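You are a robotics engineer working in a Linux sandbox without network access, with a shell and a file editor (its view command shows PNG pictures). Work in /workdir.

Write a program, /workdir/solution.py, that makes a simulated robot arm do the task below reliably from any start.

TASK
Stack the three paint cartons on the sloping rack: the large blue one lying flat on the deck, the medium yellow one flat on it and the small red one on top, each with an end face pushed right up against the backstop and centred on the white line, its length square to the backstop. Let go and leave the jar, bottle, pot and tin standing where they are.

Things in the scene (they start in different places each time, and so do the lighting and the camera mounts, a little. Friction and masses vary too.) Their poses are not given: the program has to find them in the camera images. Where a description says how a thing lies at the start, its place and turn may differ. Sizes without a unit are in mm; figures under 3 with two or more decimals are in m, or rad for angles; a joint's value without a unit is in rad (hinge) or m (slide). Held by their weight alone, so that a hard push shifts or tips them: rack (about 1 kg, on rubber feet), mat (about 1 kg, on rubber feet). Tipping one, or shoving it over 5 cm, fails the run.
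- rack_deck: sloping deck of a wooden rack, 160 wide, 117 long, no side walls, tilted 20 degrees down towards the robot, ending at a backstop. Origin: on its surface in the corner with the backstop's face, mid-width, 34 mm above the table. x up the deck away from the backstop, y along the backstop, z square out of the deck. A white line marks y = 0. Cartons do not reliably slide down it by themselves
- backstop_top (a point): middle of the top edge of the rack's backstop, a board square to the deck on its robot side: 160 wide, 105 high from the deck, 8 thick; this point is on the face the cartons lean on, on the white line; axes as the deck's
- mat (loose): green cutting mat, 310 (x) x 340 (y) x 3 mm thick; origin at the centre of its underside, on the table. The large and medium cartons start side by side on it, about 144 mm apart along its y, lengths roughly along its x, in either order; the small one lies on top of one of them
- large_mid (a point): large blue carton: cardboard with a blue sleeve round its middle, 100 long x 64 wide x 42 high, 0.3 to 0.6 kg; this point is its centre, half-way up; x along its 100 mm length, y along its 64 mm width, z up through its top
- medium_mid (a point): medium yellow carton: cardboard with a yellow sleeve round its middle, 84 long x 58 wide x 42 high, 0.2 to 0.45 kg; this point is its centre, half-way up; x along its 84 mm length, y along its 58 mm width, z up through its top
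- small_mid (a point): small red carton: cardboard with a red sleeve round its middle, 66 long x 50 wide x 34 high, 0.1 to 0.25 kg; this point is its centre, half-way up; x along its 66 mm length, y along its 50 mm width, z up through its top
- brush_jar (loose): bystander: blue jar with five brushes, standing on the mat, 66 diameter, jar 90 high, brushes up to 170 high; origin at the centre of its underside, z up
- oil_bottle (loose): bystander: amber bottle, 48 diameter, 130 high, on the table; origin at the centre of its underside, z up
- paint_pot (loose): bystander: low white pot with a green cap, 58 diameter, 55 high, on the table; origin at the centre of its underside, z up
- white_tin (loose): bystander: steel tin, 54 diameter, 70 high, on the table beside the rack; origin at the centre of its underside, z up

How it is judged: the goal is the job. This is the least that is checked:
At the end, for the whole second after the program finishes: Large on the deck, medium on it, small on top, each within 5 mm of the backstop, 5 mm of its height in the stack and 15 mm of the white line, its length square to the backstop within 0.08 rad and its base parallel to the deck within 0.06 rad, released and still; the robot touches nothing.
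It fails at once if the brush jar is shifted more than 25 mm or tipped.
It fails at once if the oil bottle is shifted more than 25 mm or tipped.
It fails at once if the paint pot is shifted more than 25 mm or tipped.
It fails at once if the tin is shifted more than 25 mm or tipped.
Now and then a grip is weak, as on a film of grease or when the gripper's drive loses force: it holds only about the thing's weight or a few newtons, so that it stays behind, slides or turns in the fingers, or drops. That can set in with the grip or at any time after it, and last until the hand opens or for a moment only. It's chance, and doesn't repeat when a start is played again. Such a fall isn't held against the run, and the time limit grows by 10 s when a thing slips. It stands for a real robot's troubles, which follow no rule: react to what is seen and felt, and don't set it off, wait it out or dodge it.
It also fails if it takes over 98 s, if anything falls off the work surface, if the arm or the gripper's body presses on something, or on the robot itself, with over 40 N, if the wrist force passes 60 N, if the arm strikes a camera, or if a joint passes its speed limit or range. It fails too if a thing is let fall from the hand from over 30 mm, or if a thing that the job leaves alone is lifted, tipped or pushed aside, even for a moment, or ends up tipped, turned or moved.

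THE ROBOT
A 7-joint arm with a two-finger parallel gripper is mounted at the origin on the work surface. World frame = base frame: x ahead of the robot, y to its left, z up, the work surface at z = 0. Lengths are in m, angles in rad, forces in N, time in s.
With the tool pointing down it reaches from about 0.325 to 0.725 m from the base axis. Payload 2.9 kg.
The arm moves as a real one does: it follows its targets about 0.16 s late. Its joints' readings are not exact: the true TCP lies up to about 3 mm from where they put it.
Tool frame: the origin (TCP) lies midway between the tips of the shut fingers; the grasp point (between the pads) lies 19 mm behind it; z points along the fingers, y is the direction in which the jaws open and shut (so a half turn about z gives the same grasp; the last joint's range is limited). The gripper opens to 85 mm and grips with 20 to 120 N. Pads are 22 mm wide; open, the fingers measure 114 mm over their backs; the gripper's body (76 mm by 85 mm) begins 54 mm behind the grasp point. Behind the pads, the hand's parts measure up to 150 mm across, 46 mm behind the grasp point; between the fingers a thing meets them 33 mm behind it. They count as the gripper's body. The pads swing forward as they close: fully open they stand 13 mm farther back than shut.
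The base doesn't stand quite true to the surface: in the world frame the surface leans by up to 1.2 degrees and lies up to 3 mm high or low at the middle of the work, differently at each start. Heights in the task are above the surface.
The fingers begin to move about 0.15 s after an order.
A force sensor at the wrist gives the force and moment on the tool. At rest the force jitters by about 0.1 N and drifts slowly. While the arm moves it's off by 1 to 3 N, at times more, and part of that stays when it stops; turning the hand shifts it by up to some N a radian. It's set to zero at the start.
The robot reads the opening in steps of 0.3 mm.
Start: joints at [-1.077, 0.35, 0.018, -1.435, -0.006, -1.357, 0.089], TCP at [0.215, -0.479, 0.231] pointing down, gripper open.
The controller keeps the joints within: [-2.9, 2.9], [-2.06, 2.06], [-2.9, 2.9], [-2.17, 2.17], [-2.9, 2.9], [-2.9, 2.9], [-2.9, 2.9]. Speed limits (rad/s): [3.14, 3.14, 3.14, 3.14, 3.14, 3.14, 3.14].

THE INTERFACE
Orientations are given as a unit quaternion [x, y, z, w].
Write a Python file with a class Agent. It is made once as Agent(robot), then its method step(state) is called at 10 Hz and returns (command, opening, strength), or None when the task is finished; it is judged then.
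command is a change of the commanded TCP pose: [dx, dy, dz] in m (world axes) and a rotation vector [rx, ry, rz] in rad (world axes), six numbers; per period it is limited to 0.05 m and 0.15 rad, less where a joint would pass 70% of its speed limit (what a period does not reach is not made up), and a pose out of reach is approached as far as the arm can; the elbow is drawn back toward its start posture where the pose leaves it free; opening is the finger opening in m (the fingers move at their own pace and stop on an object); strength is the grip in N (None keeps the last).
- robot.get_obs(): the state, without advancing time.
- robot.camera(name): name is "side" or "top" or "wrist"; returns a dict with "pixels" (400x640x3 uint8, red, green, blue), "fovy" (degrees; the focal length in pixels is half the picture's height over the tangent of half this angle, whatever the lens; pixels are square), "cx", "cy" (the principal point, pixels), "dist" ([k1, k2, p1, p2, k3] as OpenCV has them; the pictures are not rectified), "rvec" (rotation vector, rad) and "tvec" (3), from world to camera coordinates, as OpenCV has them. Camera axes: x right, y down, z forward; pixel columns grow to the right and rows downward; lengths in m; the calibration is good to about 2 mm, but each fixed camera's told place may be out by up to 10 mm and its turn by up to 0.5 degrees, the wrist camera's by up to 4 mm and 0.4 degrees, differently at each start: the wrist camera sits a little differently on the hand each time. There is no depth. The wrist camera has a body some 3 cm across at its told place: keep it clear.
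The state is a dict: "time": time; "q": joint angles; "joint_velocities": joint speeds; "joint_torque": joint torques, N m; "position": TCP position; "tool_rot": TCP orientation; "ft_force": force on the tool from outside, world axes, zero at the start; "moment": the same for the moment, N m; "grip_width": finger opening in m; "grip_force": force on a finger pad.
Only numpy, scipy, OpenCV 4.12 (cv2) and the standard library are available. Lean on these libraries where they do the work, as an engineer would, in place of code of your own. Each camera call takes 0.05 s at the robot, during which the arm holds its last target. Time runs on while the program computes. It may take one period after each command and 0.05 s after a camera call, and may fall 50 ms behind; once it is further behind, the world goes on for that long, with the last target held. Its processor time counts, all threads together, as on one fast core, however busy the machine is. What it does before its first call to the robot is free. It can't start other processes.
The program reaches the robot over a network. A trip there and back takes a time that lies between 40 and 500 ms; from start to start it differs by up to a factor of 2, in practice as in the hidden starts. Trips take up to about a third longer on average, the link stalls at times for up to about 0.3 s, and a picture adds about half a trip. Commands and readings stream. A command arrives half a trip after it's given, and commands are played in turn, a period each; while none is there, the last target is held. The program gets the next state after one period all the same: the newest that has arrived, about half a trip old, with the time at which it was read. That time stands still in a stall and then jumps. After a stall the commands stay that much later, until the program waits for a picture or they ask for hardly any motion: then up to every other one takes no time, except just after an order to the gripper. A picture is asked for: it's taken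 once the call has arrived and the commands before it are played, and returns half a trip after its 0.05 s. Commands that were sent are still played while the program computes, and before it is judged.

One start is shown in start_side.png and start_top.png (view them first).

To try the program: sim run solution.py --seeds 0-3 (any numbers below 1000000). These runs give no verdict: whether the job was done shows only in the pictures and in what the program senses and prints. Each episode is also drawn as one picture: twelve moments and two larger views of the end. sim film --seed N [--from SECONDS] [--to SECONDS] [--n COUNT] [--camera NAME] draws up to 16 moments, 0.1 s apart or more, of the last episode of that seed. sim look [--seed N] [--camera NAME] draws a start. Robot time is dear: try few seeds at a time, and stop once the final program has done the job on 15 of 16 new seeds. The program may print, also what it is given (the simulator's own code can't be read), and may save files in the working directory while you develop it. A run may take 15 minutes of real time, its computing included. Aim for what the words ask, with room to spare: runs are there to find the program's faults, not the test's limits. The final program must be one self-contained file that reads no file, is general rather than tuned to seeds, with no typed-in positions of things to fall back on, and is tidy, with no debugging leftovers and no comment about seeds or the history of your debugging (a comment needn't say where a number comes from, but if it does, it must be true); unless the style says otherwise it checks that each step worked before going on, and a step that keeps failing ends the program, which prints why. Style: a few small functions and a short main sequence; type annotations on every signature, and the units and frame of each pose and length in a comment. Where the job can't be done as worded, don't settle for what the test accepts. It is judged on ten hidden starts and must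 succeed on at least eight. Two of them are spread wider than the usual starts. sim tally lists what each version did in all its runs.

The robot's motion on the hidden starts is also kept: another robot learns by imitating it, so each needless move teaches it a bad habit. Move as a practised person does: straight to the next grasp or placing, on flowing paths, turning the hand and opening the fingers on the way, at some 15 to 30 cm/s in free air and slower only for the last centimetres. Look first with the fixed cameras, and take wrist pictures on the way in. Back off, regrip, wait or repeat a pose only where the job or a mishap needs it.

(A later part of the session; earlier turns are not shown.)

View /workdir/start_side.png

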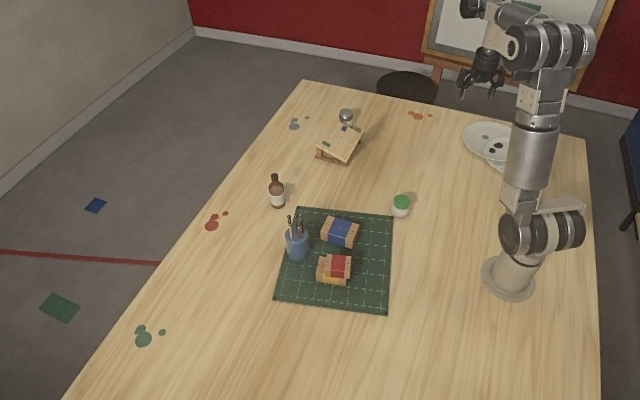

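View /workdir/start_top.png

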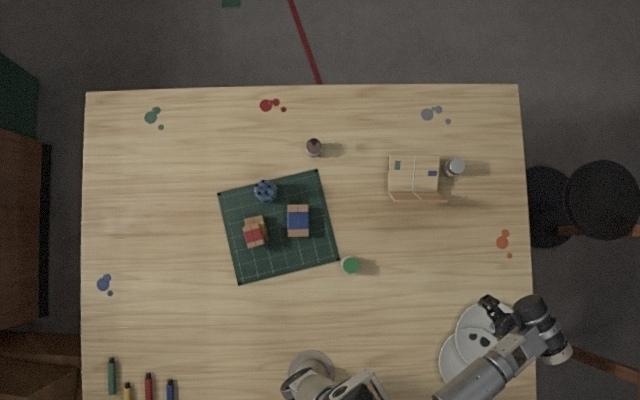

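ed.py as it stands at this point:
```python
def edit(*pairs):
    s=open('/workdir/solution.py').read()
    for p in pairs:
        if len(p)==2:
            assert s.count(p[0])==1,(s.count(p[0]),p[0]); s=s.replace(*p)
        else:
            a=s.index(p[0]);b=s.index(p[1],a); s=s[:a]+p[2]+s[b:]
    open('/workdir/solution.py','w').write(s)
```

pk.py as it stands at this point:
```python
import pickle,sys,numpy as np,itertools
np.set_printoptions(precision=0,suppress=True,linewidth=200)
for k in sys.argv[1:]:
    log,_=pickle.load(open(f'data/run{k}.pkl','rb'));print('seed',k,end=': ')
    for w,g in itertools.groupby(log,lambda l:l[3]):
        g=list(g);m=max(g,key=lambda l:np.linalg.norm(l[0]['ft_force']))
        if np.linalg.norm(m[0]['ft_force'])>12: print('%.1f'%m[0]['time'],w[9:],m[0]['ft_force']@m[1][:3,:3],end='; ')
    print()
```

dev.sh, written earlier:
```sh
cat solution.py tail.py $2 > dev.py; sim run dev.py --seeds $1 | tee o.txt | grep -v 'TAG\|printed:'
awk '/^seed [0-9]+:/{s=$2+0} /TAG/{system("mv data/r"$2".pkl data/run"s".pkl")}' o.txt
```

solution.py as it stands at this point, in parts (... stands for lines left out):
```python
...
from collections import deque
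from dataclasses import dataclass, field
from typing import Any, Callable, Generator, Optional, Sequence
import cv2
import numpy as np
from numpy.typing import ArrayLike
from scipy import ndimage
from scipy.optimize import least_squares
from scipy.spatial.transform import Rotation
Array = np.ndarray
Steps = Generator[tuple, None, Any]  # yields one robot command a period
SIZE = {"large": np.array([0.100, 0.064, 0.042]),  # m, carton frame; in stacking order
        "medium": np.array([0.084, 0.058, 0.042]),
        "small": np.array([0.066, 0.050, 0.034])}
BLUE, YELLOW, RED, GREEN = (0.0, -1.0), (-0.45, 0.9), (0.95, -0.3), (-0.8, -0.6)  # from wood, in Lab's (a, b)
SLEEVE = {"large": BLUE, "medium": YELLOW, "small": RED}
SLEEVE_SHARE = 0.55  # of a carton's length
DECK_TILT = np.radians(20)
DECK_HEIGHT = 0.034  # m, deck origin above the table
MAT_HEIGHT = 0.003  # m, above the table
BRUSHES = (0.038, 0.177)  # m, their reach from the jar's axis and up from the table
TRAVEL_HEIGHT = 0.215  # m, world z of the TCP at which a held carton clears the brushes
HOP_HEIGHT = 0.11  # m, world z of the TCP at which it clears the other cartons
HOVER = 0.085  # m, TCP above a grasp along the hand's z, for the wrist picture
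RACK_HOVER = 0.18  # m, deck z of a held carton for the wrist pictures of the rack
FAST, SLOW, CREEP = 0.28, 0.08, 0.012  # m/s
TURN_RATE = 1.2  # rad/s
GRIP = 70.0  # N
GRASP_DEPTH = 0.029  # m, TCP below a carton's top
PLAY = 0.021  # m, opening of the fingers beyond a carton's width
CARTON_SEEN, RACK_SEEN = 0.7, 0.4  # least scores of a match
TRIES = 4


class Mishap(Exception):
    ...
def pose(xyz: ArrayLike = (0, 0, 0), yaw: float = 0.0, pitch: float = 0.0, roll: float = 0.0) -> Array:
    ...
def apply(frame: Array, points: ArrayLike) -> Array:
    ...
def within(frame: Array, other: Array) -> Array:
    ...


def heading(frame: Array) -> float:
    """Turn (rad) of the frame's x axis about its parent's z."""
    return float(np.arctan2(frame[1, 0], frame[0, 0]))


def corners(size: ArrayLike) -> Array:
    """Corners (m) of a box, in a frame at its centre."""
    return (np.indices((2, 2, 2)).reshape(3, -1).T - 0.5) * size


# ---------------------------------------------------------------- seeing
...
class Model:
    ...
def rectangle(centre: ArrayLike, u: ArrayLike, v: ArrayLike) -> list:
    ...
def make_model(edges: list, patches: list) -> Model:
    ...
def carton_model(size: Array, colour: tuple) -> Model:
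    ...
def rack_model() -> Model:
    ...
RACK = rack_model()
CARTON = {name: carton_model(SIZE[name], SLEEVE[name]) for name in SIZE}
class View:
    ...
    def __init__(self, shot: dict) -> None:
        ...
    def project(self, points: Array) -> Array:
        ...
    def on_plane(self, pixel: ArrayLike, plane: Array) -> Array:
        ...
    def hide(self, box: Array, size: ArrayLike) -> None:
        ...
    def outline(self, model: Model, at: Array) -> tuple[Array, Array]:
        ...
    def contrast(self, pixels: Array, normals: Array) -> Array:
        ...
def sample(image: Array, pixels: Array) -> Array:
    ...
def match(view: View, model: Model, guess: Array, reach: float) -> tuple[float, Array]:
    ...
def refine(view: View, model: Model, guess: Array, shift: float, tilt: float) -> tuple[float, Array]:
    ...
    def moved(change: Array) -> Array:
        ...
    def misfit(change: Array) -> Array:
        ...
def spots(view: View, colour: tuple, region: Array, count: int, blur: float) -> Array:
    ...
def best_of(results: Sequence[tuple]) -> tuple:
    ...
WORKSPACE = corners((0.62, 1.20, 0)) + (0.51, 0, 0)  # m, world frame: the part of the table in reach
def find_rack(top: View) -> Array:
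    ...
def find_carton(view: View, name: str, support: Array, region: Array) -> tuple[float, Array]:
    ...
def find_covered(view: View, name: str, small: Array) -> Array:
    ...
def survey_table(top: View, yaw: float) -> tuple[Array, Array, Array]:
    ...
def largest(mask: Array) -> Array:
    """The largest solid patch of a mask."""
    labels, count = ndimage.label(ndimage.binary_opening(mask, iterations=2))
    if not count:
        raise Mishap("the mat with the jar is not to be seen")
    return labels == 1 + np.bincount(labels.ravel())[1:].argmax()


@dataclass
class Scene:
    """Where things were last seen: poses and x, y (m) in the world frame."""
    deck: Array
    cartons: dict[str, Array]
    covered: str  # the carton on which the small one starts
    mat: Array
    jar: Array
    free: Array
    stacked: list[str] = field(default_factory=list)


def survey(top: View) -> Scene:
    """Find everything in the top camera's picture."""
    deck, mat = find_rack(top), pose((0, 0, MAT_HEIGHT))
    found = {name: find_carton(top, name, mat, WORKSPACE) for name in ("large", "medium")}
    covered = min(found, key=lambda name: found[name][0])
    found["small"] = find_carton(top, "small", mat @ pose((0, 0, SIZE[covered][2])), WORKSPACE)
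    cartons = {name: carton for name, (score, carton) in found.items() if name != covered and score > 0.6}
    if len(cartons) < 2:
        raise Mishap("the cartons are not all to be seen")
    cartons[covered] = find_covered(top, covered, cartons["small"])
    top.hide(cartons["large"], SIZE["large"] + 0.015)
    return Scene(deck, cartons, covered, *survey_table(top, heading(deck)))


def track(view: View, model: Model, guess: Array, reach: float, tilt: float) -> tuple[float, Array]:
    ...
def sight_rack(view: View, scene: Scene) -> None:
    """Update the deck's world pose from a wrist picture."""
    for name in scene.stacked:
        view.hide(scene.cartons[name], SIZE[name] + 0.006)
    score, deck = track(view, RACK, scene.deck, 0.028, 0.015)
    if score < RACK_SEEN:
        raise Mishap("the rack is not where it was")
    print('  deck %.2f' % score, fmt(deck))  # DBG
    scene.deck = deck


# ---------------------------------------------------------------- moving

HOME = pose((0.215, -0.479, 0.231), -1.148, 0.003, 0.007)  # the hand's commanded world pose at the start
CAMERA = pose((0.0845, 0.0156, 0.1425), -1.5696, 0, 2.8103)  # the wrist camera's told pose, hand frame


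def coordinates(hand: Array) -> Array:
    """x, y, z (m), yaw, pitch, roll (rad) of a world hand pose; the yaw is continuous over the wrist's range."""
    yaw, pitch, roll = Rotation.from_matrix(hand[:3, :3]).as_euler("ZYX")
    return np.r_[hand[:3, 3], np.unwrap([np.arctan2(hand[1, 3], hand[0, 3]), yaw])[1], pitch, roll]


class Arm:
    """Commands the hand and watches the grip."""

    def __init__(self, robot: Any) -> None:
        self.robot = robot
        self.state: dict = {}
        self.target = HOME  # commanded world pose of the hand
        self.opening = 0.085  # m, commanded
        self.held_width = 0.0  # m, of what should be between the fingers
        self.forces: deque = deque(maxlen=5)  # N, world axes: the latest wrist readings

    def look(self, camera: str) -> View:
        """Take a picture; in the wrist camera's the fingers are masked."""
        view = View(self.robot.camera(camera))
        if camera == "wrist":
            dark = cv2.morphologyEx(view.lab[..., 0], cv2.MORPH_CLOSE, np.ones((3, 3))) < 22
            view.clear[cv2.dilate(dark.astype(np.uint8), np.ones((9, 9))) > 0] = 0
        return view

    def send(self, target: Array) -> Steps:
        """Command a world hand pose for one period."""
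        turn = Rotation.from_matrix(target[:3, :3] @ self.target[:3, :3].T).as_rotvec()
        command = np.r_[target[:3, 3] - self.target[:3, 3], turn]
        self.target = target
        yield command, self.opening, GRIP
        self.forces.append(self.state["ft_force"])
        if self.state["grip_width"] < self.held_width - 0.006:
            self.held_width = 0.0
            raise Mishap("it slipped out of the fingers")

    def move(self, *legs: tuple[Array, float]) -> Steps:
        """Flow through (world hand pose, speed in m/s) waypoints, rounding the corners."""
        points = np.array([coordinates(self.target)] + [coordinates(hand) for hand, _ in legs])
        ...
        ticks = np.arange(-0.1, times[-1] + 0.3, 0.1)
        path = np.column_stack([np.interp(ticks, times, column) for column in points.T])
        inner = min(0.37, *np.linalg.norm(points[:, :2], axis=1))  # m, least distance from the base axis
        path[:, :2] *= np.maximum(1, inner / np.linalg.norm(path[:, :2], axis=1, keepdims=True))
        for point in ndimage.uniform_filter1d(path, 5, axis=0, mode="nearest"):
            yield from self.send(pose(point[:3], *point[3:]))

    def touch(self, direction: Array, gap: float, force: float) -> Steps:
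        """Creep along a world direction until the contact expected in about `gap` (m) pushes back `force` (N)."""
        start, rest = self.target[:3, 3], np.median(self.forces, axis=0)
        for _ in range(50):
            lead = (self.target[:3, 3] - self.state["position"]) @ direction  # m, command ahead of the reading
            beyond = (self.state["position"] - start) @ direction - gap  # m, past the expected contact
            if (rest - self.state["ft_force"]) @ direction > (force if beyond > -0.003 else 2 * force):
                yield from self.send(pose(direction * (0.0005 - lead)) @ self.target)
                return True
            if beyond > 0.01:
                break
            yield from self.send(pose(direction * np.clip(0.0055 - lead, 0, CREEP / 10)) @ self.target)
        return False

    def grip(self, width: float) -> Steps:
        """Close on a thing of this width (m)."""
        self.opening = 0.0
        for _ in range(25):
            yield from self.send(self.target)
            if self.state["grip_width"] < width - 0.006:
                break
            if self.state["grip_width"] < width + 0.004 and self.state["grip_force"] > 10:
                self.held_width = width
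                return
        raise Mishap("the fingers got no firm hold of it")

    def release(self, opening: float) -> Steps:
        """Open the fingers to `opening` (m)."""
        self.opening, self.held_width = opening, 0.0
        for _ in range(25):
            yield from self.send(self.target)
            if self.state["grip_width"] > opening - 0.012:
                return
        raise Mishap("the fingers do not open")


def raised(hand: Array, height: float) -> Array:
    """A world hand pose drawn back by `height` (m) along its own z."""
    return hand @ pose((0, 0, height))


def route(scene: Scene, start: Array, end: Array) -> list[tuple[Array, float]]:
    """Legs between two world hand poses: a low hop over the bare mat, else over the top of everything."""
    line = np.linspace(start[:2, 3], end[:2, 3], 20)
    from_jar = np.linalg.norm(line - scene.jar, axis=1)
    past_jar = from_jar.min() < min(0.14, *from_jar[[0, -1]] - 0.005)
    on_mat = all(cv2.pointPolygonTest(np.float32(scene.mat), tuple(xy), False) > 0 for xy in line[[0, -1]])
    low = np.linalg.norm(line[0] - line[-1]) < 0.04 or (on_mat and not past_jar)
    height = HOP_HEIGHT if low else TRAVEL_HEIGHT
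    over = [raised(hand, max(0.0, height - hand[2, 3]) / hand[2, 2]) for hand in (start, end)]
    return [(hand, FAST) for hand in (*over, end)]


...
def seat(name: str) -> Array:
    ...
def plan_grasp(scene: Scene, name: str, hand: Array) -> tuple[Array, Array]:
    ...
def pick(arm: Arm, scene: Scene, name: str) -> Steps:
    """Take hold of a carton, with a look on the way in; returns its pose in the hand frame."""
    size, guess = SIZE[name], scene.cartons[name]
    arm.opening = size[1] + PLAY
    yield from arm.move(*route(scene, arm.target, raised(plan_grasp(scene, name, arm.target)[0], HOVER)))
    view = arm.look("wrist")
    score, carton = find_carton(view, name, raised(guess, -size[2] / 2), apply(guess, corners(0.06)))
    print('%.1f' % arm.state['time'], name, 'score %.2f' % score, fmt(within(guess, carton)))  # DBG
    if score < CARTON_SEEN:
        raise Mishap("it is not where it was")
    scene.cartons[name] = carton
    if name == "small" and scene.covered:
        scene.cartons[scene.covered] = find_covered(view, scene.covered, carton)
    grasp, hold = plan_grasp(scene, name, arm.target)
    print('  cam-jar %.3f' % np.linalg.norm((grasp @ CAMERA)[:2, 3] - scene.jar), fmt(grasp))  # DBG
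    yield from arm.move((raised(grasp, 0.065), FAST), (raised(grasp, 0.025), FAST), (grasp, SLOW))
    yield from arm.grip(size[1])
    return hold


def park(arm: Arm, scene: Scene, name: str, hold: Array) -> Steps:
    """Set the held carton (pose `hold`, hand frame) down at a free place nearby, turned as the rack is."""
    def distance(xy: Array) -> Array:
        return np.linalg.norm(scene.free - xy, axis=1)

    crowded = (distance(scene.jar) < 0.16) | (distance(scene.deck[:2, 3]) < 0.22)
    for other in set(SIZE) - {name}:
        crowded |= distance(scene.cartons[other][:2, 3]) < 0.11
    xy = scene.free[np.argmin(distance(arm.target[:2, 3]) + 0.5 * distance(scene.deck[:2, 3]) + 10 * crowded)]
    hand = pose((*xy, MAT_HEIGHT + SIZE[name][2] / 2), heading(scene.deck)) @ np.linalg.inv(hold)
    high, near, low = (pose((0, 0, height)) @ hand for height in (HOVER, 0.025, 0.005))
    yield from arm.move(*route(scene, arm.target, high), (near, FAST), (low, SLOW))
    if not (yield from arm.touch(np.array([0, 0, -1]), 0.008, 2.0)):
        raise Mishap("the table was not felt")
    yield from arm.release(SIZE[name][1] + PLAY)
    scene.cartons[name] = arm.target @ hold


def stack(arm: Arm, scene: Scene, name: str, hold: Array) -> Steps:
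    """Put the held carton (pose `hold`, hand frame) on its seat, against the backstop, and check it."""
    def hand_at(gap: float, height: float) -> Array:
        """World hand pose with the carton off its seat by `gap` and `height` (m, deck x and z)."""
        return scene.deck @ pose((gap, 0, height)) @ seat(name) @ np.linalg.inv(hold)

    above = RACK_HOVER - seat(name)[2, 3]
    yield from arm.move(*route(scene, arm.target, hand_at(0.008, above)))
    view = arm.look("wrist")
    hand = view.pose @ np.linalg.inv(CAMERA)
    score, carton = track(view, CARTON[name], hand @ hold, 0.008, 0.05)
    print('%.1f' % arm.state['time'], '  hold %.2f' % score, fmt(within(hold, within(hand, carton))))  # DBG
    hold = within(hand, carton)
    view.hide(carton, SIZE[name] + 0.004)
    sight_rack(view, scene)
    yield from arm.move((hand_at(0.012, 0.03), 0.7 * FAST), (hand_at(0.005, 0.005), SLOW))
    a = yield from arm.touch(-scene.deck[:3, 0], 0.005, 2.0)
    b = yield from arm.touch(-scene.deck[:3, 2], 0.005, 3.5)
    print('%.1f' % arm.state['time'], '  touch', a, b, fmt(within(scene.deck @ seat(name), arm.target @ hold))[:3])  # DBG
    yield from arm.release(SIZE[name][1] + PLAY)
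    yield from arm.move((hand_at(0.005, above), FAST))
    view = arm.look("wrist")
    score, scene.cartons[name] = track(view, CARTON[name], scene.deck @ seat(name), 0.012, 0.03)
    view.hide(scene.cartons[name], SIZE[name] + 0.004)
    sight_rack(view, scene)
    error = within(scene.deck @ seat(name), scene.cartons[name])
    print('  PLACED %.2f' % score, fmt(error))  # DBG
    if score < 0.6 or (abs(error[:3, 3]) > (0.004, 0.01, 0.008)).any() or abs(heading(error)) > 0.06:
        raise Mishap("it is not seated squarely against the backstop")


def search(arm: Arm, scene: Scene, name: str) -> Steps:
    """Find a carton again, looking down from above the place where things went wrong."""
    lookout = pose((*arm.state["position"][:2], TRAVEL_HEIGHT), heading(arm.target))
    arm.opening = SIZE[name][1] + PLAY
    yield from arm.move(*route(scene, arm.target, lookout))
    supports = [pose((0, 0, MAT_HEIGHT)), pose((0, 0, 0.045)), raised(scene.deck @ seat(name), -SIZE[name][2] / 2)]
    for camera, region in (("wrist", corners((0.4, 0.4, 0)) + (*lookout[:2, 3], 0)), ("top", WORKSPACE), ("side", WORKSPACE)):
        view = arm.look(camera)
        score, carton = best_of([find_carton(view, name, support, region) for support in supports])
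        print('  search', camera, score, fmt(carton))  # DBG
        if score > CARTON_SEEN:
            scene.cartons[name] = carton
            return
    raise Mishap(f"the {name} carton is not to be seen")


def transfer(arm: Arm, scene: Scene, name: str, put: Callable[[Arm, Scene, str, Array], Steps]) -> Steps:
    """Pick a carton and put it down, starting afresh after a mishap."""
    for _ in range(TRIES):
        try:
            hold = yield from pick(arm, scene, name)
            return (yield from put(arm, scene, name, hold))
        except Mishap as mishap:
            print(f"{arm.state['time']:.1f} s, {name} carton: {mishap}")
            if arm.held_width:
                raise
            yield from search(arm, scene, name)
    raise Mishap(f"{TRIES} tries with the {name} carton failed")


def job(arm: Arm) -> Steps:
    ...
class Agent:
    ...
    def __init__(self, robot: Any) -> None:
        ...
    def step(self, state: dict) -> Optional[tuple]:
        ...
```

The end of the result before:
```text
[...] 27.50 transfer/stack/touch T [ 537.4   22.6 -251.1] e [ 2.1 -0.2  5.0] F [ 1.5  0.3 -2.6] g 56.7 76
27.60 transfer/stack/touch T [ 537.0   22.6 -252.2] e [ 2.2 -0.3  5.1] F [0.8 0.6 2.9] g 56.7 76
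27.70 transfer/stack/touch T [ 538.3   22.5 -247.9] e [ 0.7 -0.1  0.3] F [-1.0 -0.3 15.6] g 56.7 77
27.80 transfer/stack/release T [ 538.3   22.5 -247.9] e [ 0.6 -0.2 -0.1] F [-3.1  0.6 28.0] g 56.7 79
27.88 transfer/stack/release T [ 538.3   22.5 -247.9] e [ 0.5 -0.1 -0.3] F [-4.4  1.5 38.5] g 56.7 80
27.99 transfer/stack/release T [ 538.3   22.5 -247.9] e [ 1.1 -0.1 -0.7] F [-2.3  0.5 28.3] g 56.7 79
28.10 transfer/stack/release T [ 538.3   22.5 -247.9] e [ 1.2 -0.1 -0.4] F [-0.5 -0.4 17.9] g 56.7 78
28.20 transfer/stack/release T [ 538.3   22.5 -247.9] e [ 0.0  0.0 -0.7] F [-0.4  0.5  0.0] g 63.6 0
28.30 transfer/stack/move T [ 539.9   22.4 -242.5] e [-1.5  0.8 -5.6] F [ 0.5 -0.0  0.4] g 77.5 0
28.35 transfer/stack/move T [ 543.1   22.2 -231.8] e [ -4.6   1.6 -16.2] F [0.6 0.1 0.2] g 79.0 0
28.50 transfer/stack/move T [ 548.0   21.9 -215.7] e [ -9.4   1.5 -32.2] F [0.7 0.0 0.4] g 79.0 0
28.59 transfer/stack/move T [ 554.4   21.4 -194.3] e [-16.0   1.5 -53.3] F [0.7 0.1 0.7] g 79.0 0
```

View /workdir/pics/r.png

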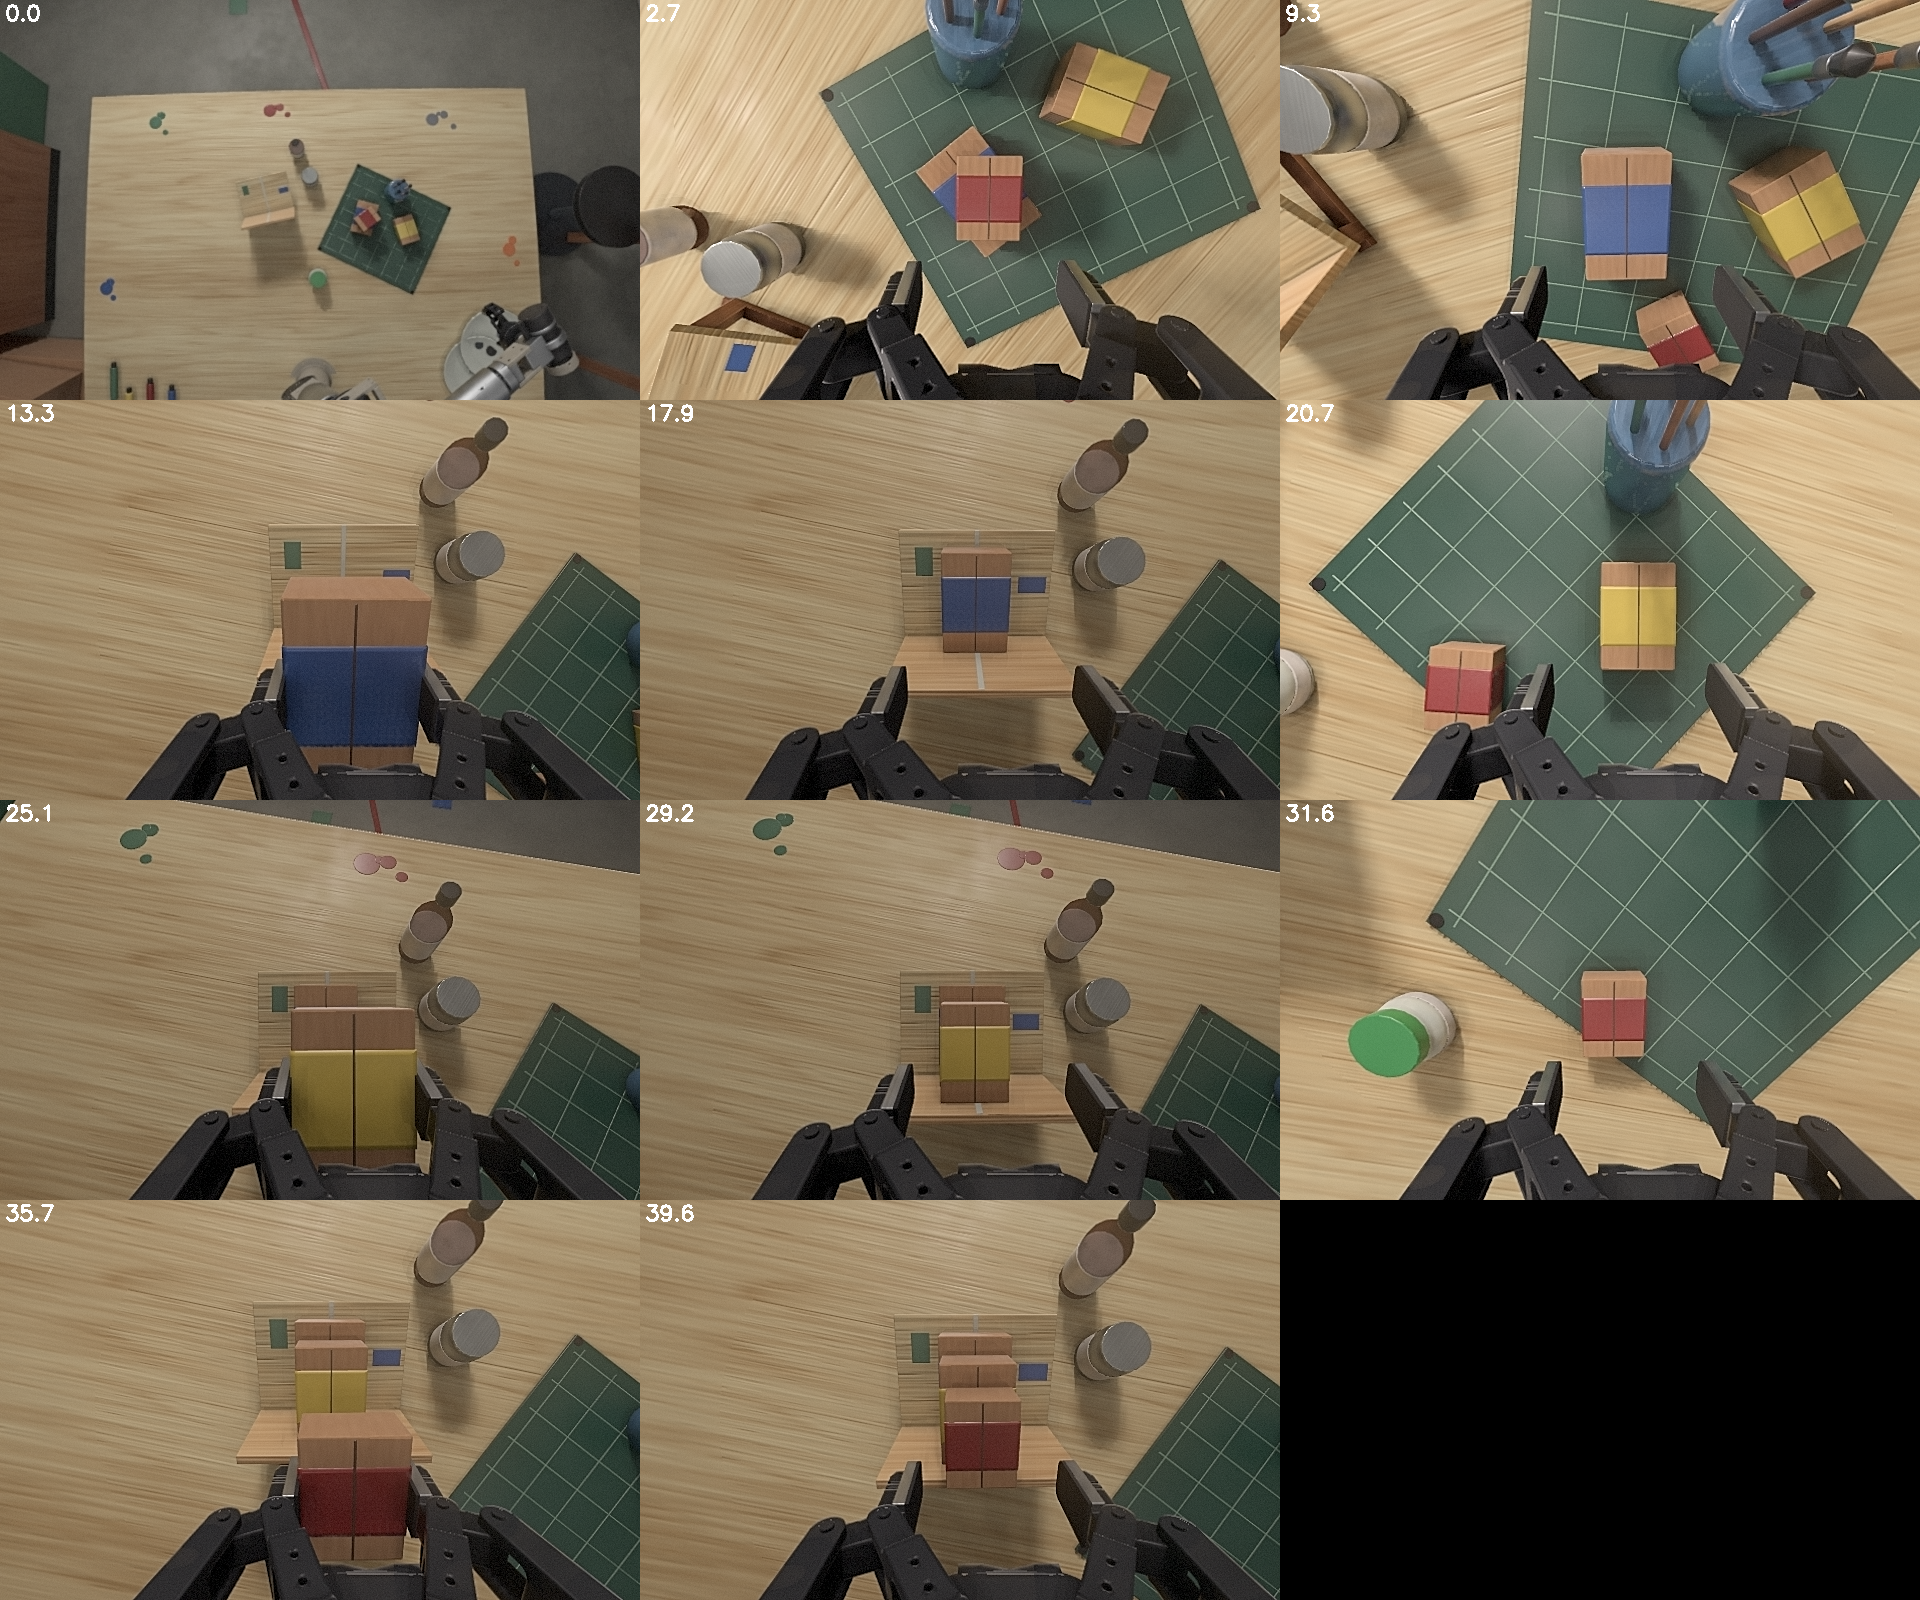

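```bash
cd /workdir; sim film --seed 1 --from 26.2 --to 28 --n 4 --camera wrist; python3 - <<'E'
from ed import edit
edit(
("    def look(self","    def send(",'''    def look(self, camera: str) -> View:
        """Take a picture; in the wrist camera's the fingers are masked."""
        view = View(self.robot.camera(camera))
        if camera == "wrist":
            half = self.state["grip_width"] / 2
            for side in (-1, 1):
                view.hide(hand_in(view) @ pose((0, side * (half + 0.009), 0.03)), (0.028, 0.022, 0.05))
                view.hide(hand_in(view) @ pose((0, side * (half + 0.014), 0.07)), (0.04, 0.056, 0.04))
        return view

'''),
("class Arm:",'''def hand_in(view: View) -> Array:
    """World pose of the hand when a wrist picture was taken."""
    return view.pose @ np.linalg.inv(CAMERA)


class Arm:'''),
('''            raise Mishap("it slipped out of the fingers")
''','''            raise Mishap("it slipped out of the fingers")
        was_firm, self.firm = self.firm, self.state["grip_force"] > GRIP / 3
        if self.held_width and self.firm != was_firm:
            raise Mishap("the grip changed, so it may have shifted in the fingers")
'''),
('''        self.forces: deque''','''        self.firm = False  # whether the pads press as they should
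        self.forces: deque'''),
("    def touch(","    def release(",'''    def touch(self, direction: Array, gap: float, force: float) -> Steps:
        """Creep along a world direction to a contact of `force` (N) about `gap` (m) ahead; returns whether felt."""
        expected, rest = self.target[:3, 3] @ direction + gap, np.median(self.forces, axis=0)
        for _ in range(80):
            commanded, actual = np.array([self.target[:3, 3], self.state["position"]]) @ direction - expected
            if (rest - self.state["ft_force"]) @ direction > (force if actual > -0.003 else 2 * force):
                yield from self.send(pose(direction * (actual - commanded + 0.0003)) @ self.target)
                return True
            if commanded > 0.012:
                break
            yield from self.send(pose(direction * np.clip(-commanded / 2, 0.0005, 0.0012)) @ self.target)
        return False

    def grip(self, width: float) -> Steps:
        """Close on a thing of this width (m)."""
        self.opening = 0.0
        for _ in range(16):
            yield from self.send(self.target)
            if self.state["grip_width"] < width - 0.006:
                break
            if self.state["grip_width"] < width + 0.004 and self.firm:
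                self.held_width = width
                return
        raise Mishap("the fingers got no firm hold of it")

'''),
("FAST, SLOW, CREEP = 0.28, 0.08, 0.012","FAST, SLOW = 0.28, 0.08"),("GRIP = 70.0","GRIP = 60.0"),
("    stacked: list[str]","    table: Array = field(default_factory=pose)  # its z = 0 is the table top near the latest wrist picture\n    stacked: list[str]"),
("    scene.deck = deck\n",'''    scene.deck, scene.table = deck, raised(deck @ pose(pitch=DECK_TILT), -DECK_HEIGHT)
'''),
("def raised(","def route(",""),
("def corners(",'''def raised(frame: Array, height: float) -> Array:
    """A pose moved by `height` (m) along its own z."""
    return frame @ pose((0, 0, height))


def corners('''),
("    scene.cartons[name] = carton\n    if name ==",'''    scene.cartons[name] = carton
    if carton[2, 2] > 0.99:
        under = SIZE["large"][2] if carton[2, 3] - size[2] / 2 > 0.024 else 0.0  # m, another carton
        scene.table = raised(carton, -size[2] / 2 - under - MAT_HEIGHT * on_mat(scene, carton[:2, 3]))
    if name =='''),
("    on_mat = all(","    height = HOP","    low = np.linalg.norm(line[0] - line[-1]) < 0.04 or (all(on_mat(scene, xy) for xy in line) and not past_jar)\n"),
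("def survey(top",'''def on_mat(scene: Scene, xy: Array) -> bool:
    """Whether a place (m, world frame) is on the mat."""
    return cv2.pointPolygonTest(np.float32(scene.mat), tuple(xy), False) > 0


def survey(top'''),
("def park(",'''def sight_hold(view: View, name: str, hold: Array) -> Array:
    """The held carton's pose in the hand frame, where it was at `hold` before any slip."""
    hand = hand_in(view)
    score, carton = track(view, CARTON[name], hand @ hold, 0.008, 0.05)
    print('  hold %.2f' % score, fmt(within(hold, within(hand, carton))))  # DBG
    if score < CARTON_SEEN:
        slips = [pose((0, 0, 0.018 - slide), 0, turn) @ pose((0, 0, -0.018))
                 for slide in np.arange(0, 0.025, 0.006) for turn in np.arange(-1.2, 1.21, 0.1)]
        guess = best_of([match(view, CARTON[name], hand @ slip @ hold, 0.006) for slip in slips])[1]
        score, carton = refine(view, CARTON[name], guess, 0.005, 0.1)
        print('  rehold %.2f' % score, fmt(within(hold, within(hand, carton))))  # DBG
    return within(hand, carton)


def park('''),
("    hand = pose((*xy, MAT","    yield from arm.release(",'''    pitch = np.clip(np.arcsin(hold[2, 0]), -0.35, 0.35)  # rad, levels the carton as far as there is room
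    hand = pose((*xy, 0), heading(scene.deck), pitch)
    lowest = apply(within(scene.table, hand @ hold), corners(SIZE[name]))[:, 2].min()
    hand[2, 3] += MAT_HEIGHT * on_mat(scene, xy) - lowest
    high, near, low = (pose((0, 0, height)) @ hand for height in (HOVER, 0.03, 0.007))
    yield from arm.move(*route(scene, arm.target, high), (near, FAST), (low, SLOW))
    if not (yield from arm.touch(np.array([0, 0, -1]), 0.006, 2.0)) and arm.firm:
        raise Mishap("the table was not felt")
    print('  parked', fmt(within(hand, arm.target))[:3])  # DBG
'''),
("    hand = view.pose @ np.linalg.inv(CAMERA)\n    score","    sight_rack(view, scene)",'''    hold, planned = sight_hold(view, name, hold), hold
    view.hide(hand_in(view) @ hold, SIZE[name] + 0.004)
'''),
("    yield from arm.move((hand_at(0.012",'''    body = apply(within(scene.deck, hand_at(0, 0)), BODY_BACK)
    print('  body gap', body[body[:, 2] < BACKSTOP_HEIGHT + 0.003, 0].min(initial=1))  # DBG
    if hold[2, 2] < 0.9 or ((body[:, 0] < 0.002) & (body[:, 2] < BACKSTOP_HEIGHT + 0.003)).any():
        yield from park(arm, scene, name, hold)
        raise Mishap("it turned too far in the fingers")
    yield from arm.move((hand_at(0.012'''),
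("hold, planned = sight_hold(view, name, hold), hold","hold = sight_hold(view, name, hold)"),
("MAT_HEIGHT = 0.003","BACKSTOP_HEIGHT = 0.105  # m, deck z of its top edge\nMAT_HEIGHT = 0.003"),
("CAMERA = pose(","BODY_BACK = np.linspace((-0.038, 0, 0.073), (-0.038, 0, 0.14), 30)  # m, hand frame: faces the backstop\nCAMERA = pose("),
("    for _ in range(TRIES):","def job(",'''    for attempt in range(TRIES):
        try:
            if not arm.held_width:
                if attempt:
                    yield from search(arm, scene, name)
                hold = yield from pick(arm, scene, name)
            elif put is park:
                hold = sight_hold(arm.look("wrist"), name, hold)
            return (yield from put(arm, scene, name, hold))
        except Mishap as mishap:
            print(f"{arm.state['time']:.1f} s, {name} carton: {mishap}")
    raise Mishap(f"{TRIES} tries with the {name} carton failed")


'''),("TRIES = 4","TRIES = 8"))
E
cat > drop.py <<'E'

_B=Agent
class Agent(_B):
    def __init__(s,r): super().__init__(r); s.rng=np.random.default_rng(); s.n=0; s.cnt=0; s.which=s.rng.integers(1,5); s.at=s.rng.integers(6,30); s.k=0; s.was=0
    def step(s,st):
        c=super().step(st)
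        if s.arm.held_width and not s.was: s.n+=1; s.cnt=0
        s.was=s.arm.held_width; s.cnt+=1
        if c is not None and s.n==s.which and s.at<=s.cnt<s.at+3 and s.was:
            if s.cnt==s.at: print('DROP',st['time'],st['position']*1e3)
            return c[0],s.was+.003,c[2]
        return c
E
bash dev.sh 4-7 drop.py | grep -v '  deck'; python3 pk.py 4 5 6 7
```

```text
picture: /workdir/pics/part_0_1.png
seed 4: ran (81.19 s, 2.55 s of it while the program computed)
  peaks (forces smoothed over 0.04 s; joint_speed as a share of its limit): {'wrist_N': 48.75, 'joint_speed': 0.48}
    3.5 large score 0.81 [-6.  -0.7 -1.7  0.1  0.1 -0. ]
      cam-jar 0.125 [542.1  51.7  14.8 -37.3  -0.1   0.1]
      hold 0.73 [ 1.1 -0.9 -1.4  0.2  1.3 -0.1]
      body gap 0.01093701079866187
    11.2   touch True True [0.3 0.  0.3]
      PLACED 0.81 [ 0.9  2.5  2.1 -0.5 -1.3  0.6]
    15.2 small score 0.86 [-4.6 -1.1 -3.6  2.  -0.2 -0.2]
      cam-jar 0.090 [574.7 236.4  47.  -18.    0.2   0.5]
      parked [ 0.  -0.   2.4]
    21.3 medium score 0.88 [ 0.3  1.1 -0.7  0.1  0.3  0. ]
      cam-jar 0.108 [576.7 246.5  12.7 -13.4  -0.2   0.4]
      hold 0.67 [ 1.5 -1.5  1.   0.6 -0.   0. ]
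      rehold 0.71 [-4.9 -3.1  1.6  0.9 11.7 -2.4]
      body gap 1.0
    30.3   touch True True [6.3 0.  1. ]
      PLACED 0.81 [12.4  4.3 -3.2  0.4  0.5  0.5]
    31.6 s, medium carton: it is not seated squarely against the backstop
      search wrist 0.8253689408302307 [ 502.6 -236.1  109.7  -14.1  -19.1   -0. ]
    33.8 medium score 0.82 [ 1.2 -1.  -0.  -0.5  0.   0.3]
      cam-jar 0.381 [ 507.9 -238.4  103.1  -14.6  -19.1    0.4]
      hold 0.71 [ 0.  -1.   1.4  0.6  0.5  0.1]
      body gap 1.0
    DROP 38.6417 [ 496.9 -238.3  105.3]
    39.1 s, medium carton: the grip changed, so it may have shifted in the fingers
    39.4 s, medium carton: the grip changed, so it may have shifted in the fingers
      hold 0.67 [ 3.6  0.3 -2.   0.7 -0.7  0. ]
      rehold 0.70 [-5.9 -2.8  2.4  0.5 21.5 -3.4]
      body gap 1.0
    45.8   touch True True [14.2  0.   3. ]
      PLACED 0.00 [10.9  8.5  0.1 -2.9 -0.3  0.3]
    47.1 s, medium carton: it is not seated squarely against the backstop
      search wrist 0.6525190472602844 [ 505.2 -264.9  114.3   -9.5  -19.    -1.3]
      search top 0.5393438572725275 [373.8  -1.8  47.9  47.2  -9.6 -16.9]
      search side 0.6831384897232056 [ 522.1 -241.    60.3  176.1    0.4    0. ]
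    48.3 s, medium carton: the medium carton is not to be seen
      search wrist 0.8141403198242188 [ 510.4 -236.4  112.5  -12.5  -19.    -0.6]
    50.8 medium score 0.82 [ 1.  -0.9 -0.4 -0.6  0.1  0.1]
      cam-jar 0.377 [ 515.7 -238.6  105.5  -13.1  -18.9   -0.3]
      hold 0.69 [ 0.8 -0.9  1.7  0.6  0.3  0.4]
      rehold 0.70 [-4.6 -2.7  2.6  1.  10.1 -1.9]
      body gap 1.0
    57.4   touch True True [6.5 0.  2.2]
      PLACED 0.82 [11.6  5.2 -3.   1.4  0.4  0.5]
    58.8 s, medium carton: it is not seated squarely against the backstop
      search wrist 0.8193594217300415 [ 502.2 -235.2  110.9  -13.7  -19.4    0.5]
    61.1 medium score 0.81 [ 0.3 -0.4 -1.3  0.3  0.5 -0.1]
      cam-jar 0.379 [ 507.2 -236.8  102.8  -13.5  -19.     0.3]
      hold 0.69 [ 0.2 -0.9  1.2  0.6  0.4  0.1]
      rehold 0.69 [ 0.2 -0.9  1.2  0.6  0.5  0.2]
      body gap 1.0
    67.2   touch True True [0.1 0.  0.1]
      PLACED 0.81 [ 0.2  2.4 -1.   0.3 -0.6 -0.2]
    71.0 small score 0.89 [ 0.2  1.1 -0.5  0.1  0.5  0.4]
      cam-jar 0.091 [475.4 176.1   6.7 -14.6   0.5   0.4]
      hold 0.73 [ 2.2 -2.3  0.4  0.7 -0.5  0.4]
      body gap 1.0
    78.5   touch True True [1.1 0.  1.2]
      PLACED 0.80 [ 0.4  2.8 -0.2 -0.   0.7 -0.3]
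seed 5: ran (26.32 s, 2.27 s of it while the program computed)
  peaks (forces smoothed over 0.04 s; joint_speed as a share of its limit): {'wrist_N': 10.66, 'joint_speed': 0.5}
    3.1 small score 0.88 [-5.7  0.5 -4.  -0.2  0.5 -0.3]
      cam-jar 0.063 [523.9 -54.9  46.1  -6.9  -0.5   0.3]
    DROP 7.8167 [541.3  84.7  10.2]
    8.1 s, small carton: the grip changed, so it may have shifted in the fingers
      hold 0.77 [ 2.9 -3.1  0.   1.1 -0.9 -0.1]
    8.6 s, small carton: the grip changed, so it may have shifted in the fingers
      hold 0.72 [ 1.8 -1.4  0.7 -0.  -1.   0. ]
      parked [-0.1 -0.   2.9]
    13.6 large score 0.91 [   1.5   -1.7    5.8 -179.9   -0.1   -0.5]
      cam-jar 0.057 [563.7 -63.5  12.5 -12.9 -17.6   1. ]
      hold 0.53 [ 0.  -6.3  0.2  0.4  0.  -0.7]
      rehold 0.61 [-4.1 -4.8 -0.6 -0.   8.9  0.5]
    18.0 s, large carton: the rack is not where it was
      hold 0.51 [ 0.1 -8.3 -0.1  0.5 -0.1 -0.8]
      rehold 0.59 [-4.6 -4.4 -1.  -0.   9.8  0.7]
    19.1 s, large carton: the rack is not where it was
      hold 0.52 [-0.6 -2.  -1.1  0.4  0.9 -0.3]
      rehold 0.58 [-4.5 -4.1 -1.  -0.1  9.5  0.8]
    20.0 s, large carton: the rack is not where it was
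      hold 0.52 [-0.6 -2.  -1.1  0.4  0.7 -0.2]
      rehold 0.60 [-2.4 -6.   1.3  0.4  6.1 -0.7]
    20.9 s, large carton: the rack is not where it was
      hold 0.53 [-0.6 -5.7 -1.4  0.4  0.8 -0.4]
      rehold 0.60 [-4.6 -4.3 -1.1 -0.1  9.9  0.8]
    21.9 s, large carton: the rack is not where it was
      hold 0.52 [-0.6 -5.6 -1.2  0.3  0.8 -0.3]
      rehold 0.60 [-4.6 -4.3 -1.1 -0.   9.9  0.8]
    22.8 s, large carton: the rack is not where it was
      hold 0.51 [-0.6 -2.  -1.1  0.4  0.8 -0.3]
      rehold 0.59 [-4.6 -4.4 -1.   0.   9.9  0.6]
    23.7 s, large carton: the rack is not where it was
      hold 0.51 [-0.7 -2.  -0.9  0.3  1.1 -0.3]
      rehold 0.60 [-2.4 -5.9  1.3  0.4  6.1 -0.7]
    24.6 s, large carton: the rack is not where it was
    Stopped: 8 tries with the large carton failed
seed 6: ran (16.66 s, 2.06 s of it while the program computed)
  peaks (forces smoothed over 0.04 s; joint_speed as a share of its limit): {'wrist_N': 7.24, 'joint_speed': 0.29}
    3.3 large score 0.91 [ 4.2  2.5  3.5 -0.9  0.9  0.7]
      cam-jar 0.072 [488.4  62.2  20.5  12.7 -16.2   0.9]
      hold 0.55 [ 0.6 -1.7 -0.3 -0.  -0.   0.6]
      rehold 0.60 [ 4.2 -0.8 -5.2 -0.5 -8.1  2.1]
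    8.0 s, large carton: the rack is not where it was
      hold 0.57 [ 0.6 -1.6 -0.1 -0.   0.   0.5]
      rehold 0.59 [14.7  0.7 -0.8  4.  56.1  5.2]
    8.9 s, large carton: the rack is not where it was
      hold 0.55 [ 0.7 -1.6 -0.4 -0.  -0.4  0.7]
      rehold 0.58 [14.1  1.3 -5.6  0.5 53.7  0.7]
    9.9 s, large carton: the rack is not where it was
      hold 0.55 [ 0.5 -1.7 -0.  -0.   0.1  0.4]
      rehold 0.64 [14.3  0.2  0.3  0.7 53.4  1.3]
    10.8 s, large carton: the rack is not where it was
      hold 0.55 [ 0.7 -1.6 -0.2 -0.1 -0.2  0.6]
      rehold 0.63 [14.3  0.3  0.6  0.8 53.5  1.4]
    11.9 s, large carton: the rack is not where it was
      hold 0.55 [ 0.5 -1.7  0.  -0.   0.3  0.4]
      rehold 0.63 [14.3  0.1  0.4  1.2 53.4  1.8]
    12.8 s, large carton: the rack is not where it was
      hold 0.56 [ 0.7 -1.6 -0.3 -0.1 -0.4  0.8]
      rehold 0.64 [14.4  0.5  0.8  0.7 53.6  1.3]
    13.7 s, large carton: the rack is not where it was
      hold 0.55 [ 0.7 -1.6 -0.3 -0.  -0.3  0.6]
      rehold 0.61 [14.3  0.1 -3.8 -3.  53.9 -3.6]
    14.6 s, large carton: the rack is not where it was
    Stopped: 8 tries with the large carton failed
seed 7: ran (27.14 s, 4.12 s of it while the program computed)
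  peaks (forces smoothed over 0.04 s; joint_speed as a share of its limit): {'wrist_N': 12.32, 'joint_speed': 0.46}
    3.0 small score 0.85 [ 1.   2.5 -2.1  1.6 -0.1  0.2]
      cam-jar 0.059 [595.6 -97.3  48.2  10.2  -0.1   0.2]
    5.1 s, small carton: the grip changed, so it may have shifted in the fingers
      hold 0.83 [ 0.3  0.3 -2.   0.9 -0.6  0. ]
    5.4 s, small carton: the grip changed, so it may have shifted in the fingers
      hold 0.75 [-0.1 -0.1 -0.1  0.   0.  -0.1]
      parked [-0.   0.   2.2]
    11.0 large score 0.89 [-0.7  2.  -0.4 -0.5  0.2  0.3]
      cam-jar 0.069 [ 593.9 -102.    14.1   18.8    0.1    0.5]
      hold 0.74 [-0.   0.2 -0.   0.5 -0.2  0.7]
      body gap 0.01428391921706533
    DROP 15.9417 [373.3 243.  219.9]
    16.2 s, large carton: the grip changed, so it may have shifted in the fingers
    16.5 s, large carton: it slipped out of the fingers
      search wrist 0.5355835556983948 [387.8 248.7  15.  167.5   0.7  -0.2]
      search top 0.6336813569068909 [729.8 -97.2  24.2  25.6   0.    0.1]
      search side 0.576248288154602 [444.2 172.9  32.8  35.7   0.    0. ]
    17.2 s, large carton: the large carton is not to be seen
      search wrist 0.6101698279380798 [405.4 245.1  70.1 -10.1 -18.4   1.5]
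      search top 0.6327154636383057 [728.7 -96.4  24.   23.6   0.2   0.1]
      search side 0.6439546942710876 [440.1 200.4  86.9 107.9   8.4 -18.1]
    18.8 s, large carton: the large carton is not to be seen
      search wrist 0.5600532293319702 [401.6 245.5  56.3 170.4   0.7  -0.2]
      search top 0.631835401058197 [729.6 -96.4  24.2  26.7   0.    0.1]
      search side 0.6459617614746094 [441.3 200.   88.6 110.7   9.3 -17.5]
    20.3 s, large carton: the large carton is not to be seen
      search wrist 0.5742495059967041 [403.  245.   66.6 -10.9 -19.3   2. ]
      search top 0.6357628703117371 [729.7 -96.4  24.3  26.7   0.    0.1]
      search side 0.6424623131752014 [441.9 200.3  88.2 107.7   8.4 -18.1]
    21.9 s, large carton: the large carton is not to be seen
      search wrist 0.6043844819068909 [405.  244.8  70.1 -10.2 -18.6   1.6]
      search top 0.6482939720153809 [728.2 -96.7  24.2  28.1   0.1   0.1]
      search side 0.643428385257721 [441.6 200.3  88.8 111.3   9.6 -17.4]
    23.3 s, large carton: the large carton is not to be seen
      search wrist 0.5634939670562744 [387.2 250.1  22.9 170.8  -0.2  -0.3]
      search top 0.6367875337600708 [728.7 -96.7  24.2  24.    0.2   0.1]
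      search side 0.6457993388175964 [441.6 200.5  88.7 111.5   9.7 -17.3]
    24.8 s, large carton: the large carton is not to be seen
    Stopped: 8 tries with the large carton failed
seed 4 drawn, picture: /workdir/pics/film_51_4.png
seed 5 drawn, picture: /workdir/pics/film_51_5.png
seed 6 drawn, picture: /workdir/pics/film_51_6.png
seed 7 drawn, picture: /workdir/pics/film_51_7.png
4 run
seed 4: 11.4 stack/release [ 0.  2. 14.]; 19.7 park/release [-3. -1. 16.]; 30.2 stack/touch [ 8.  7. 36.]; 30.4 stack/release [ 9.  8. 40.]; 45.7 stack/touch [12.  9. 43.]; 45.8 stack/release [11.  9. 46.]; 57.3 stack/touch [ 7.  4. 29.]; 57.4 stack/release [ 7.  5. 32.]; 62.8 stack/move [ 0.  1. 13.]; 67.3 stack/release [ 2.  1. 13.]; 78.7 stack/release [-6.  3. 19.]; 
seed 5: 
seed 6: 
seed 7: 12.8 stack/move [ 0.  1. 19.];
```

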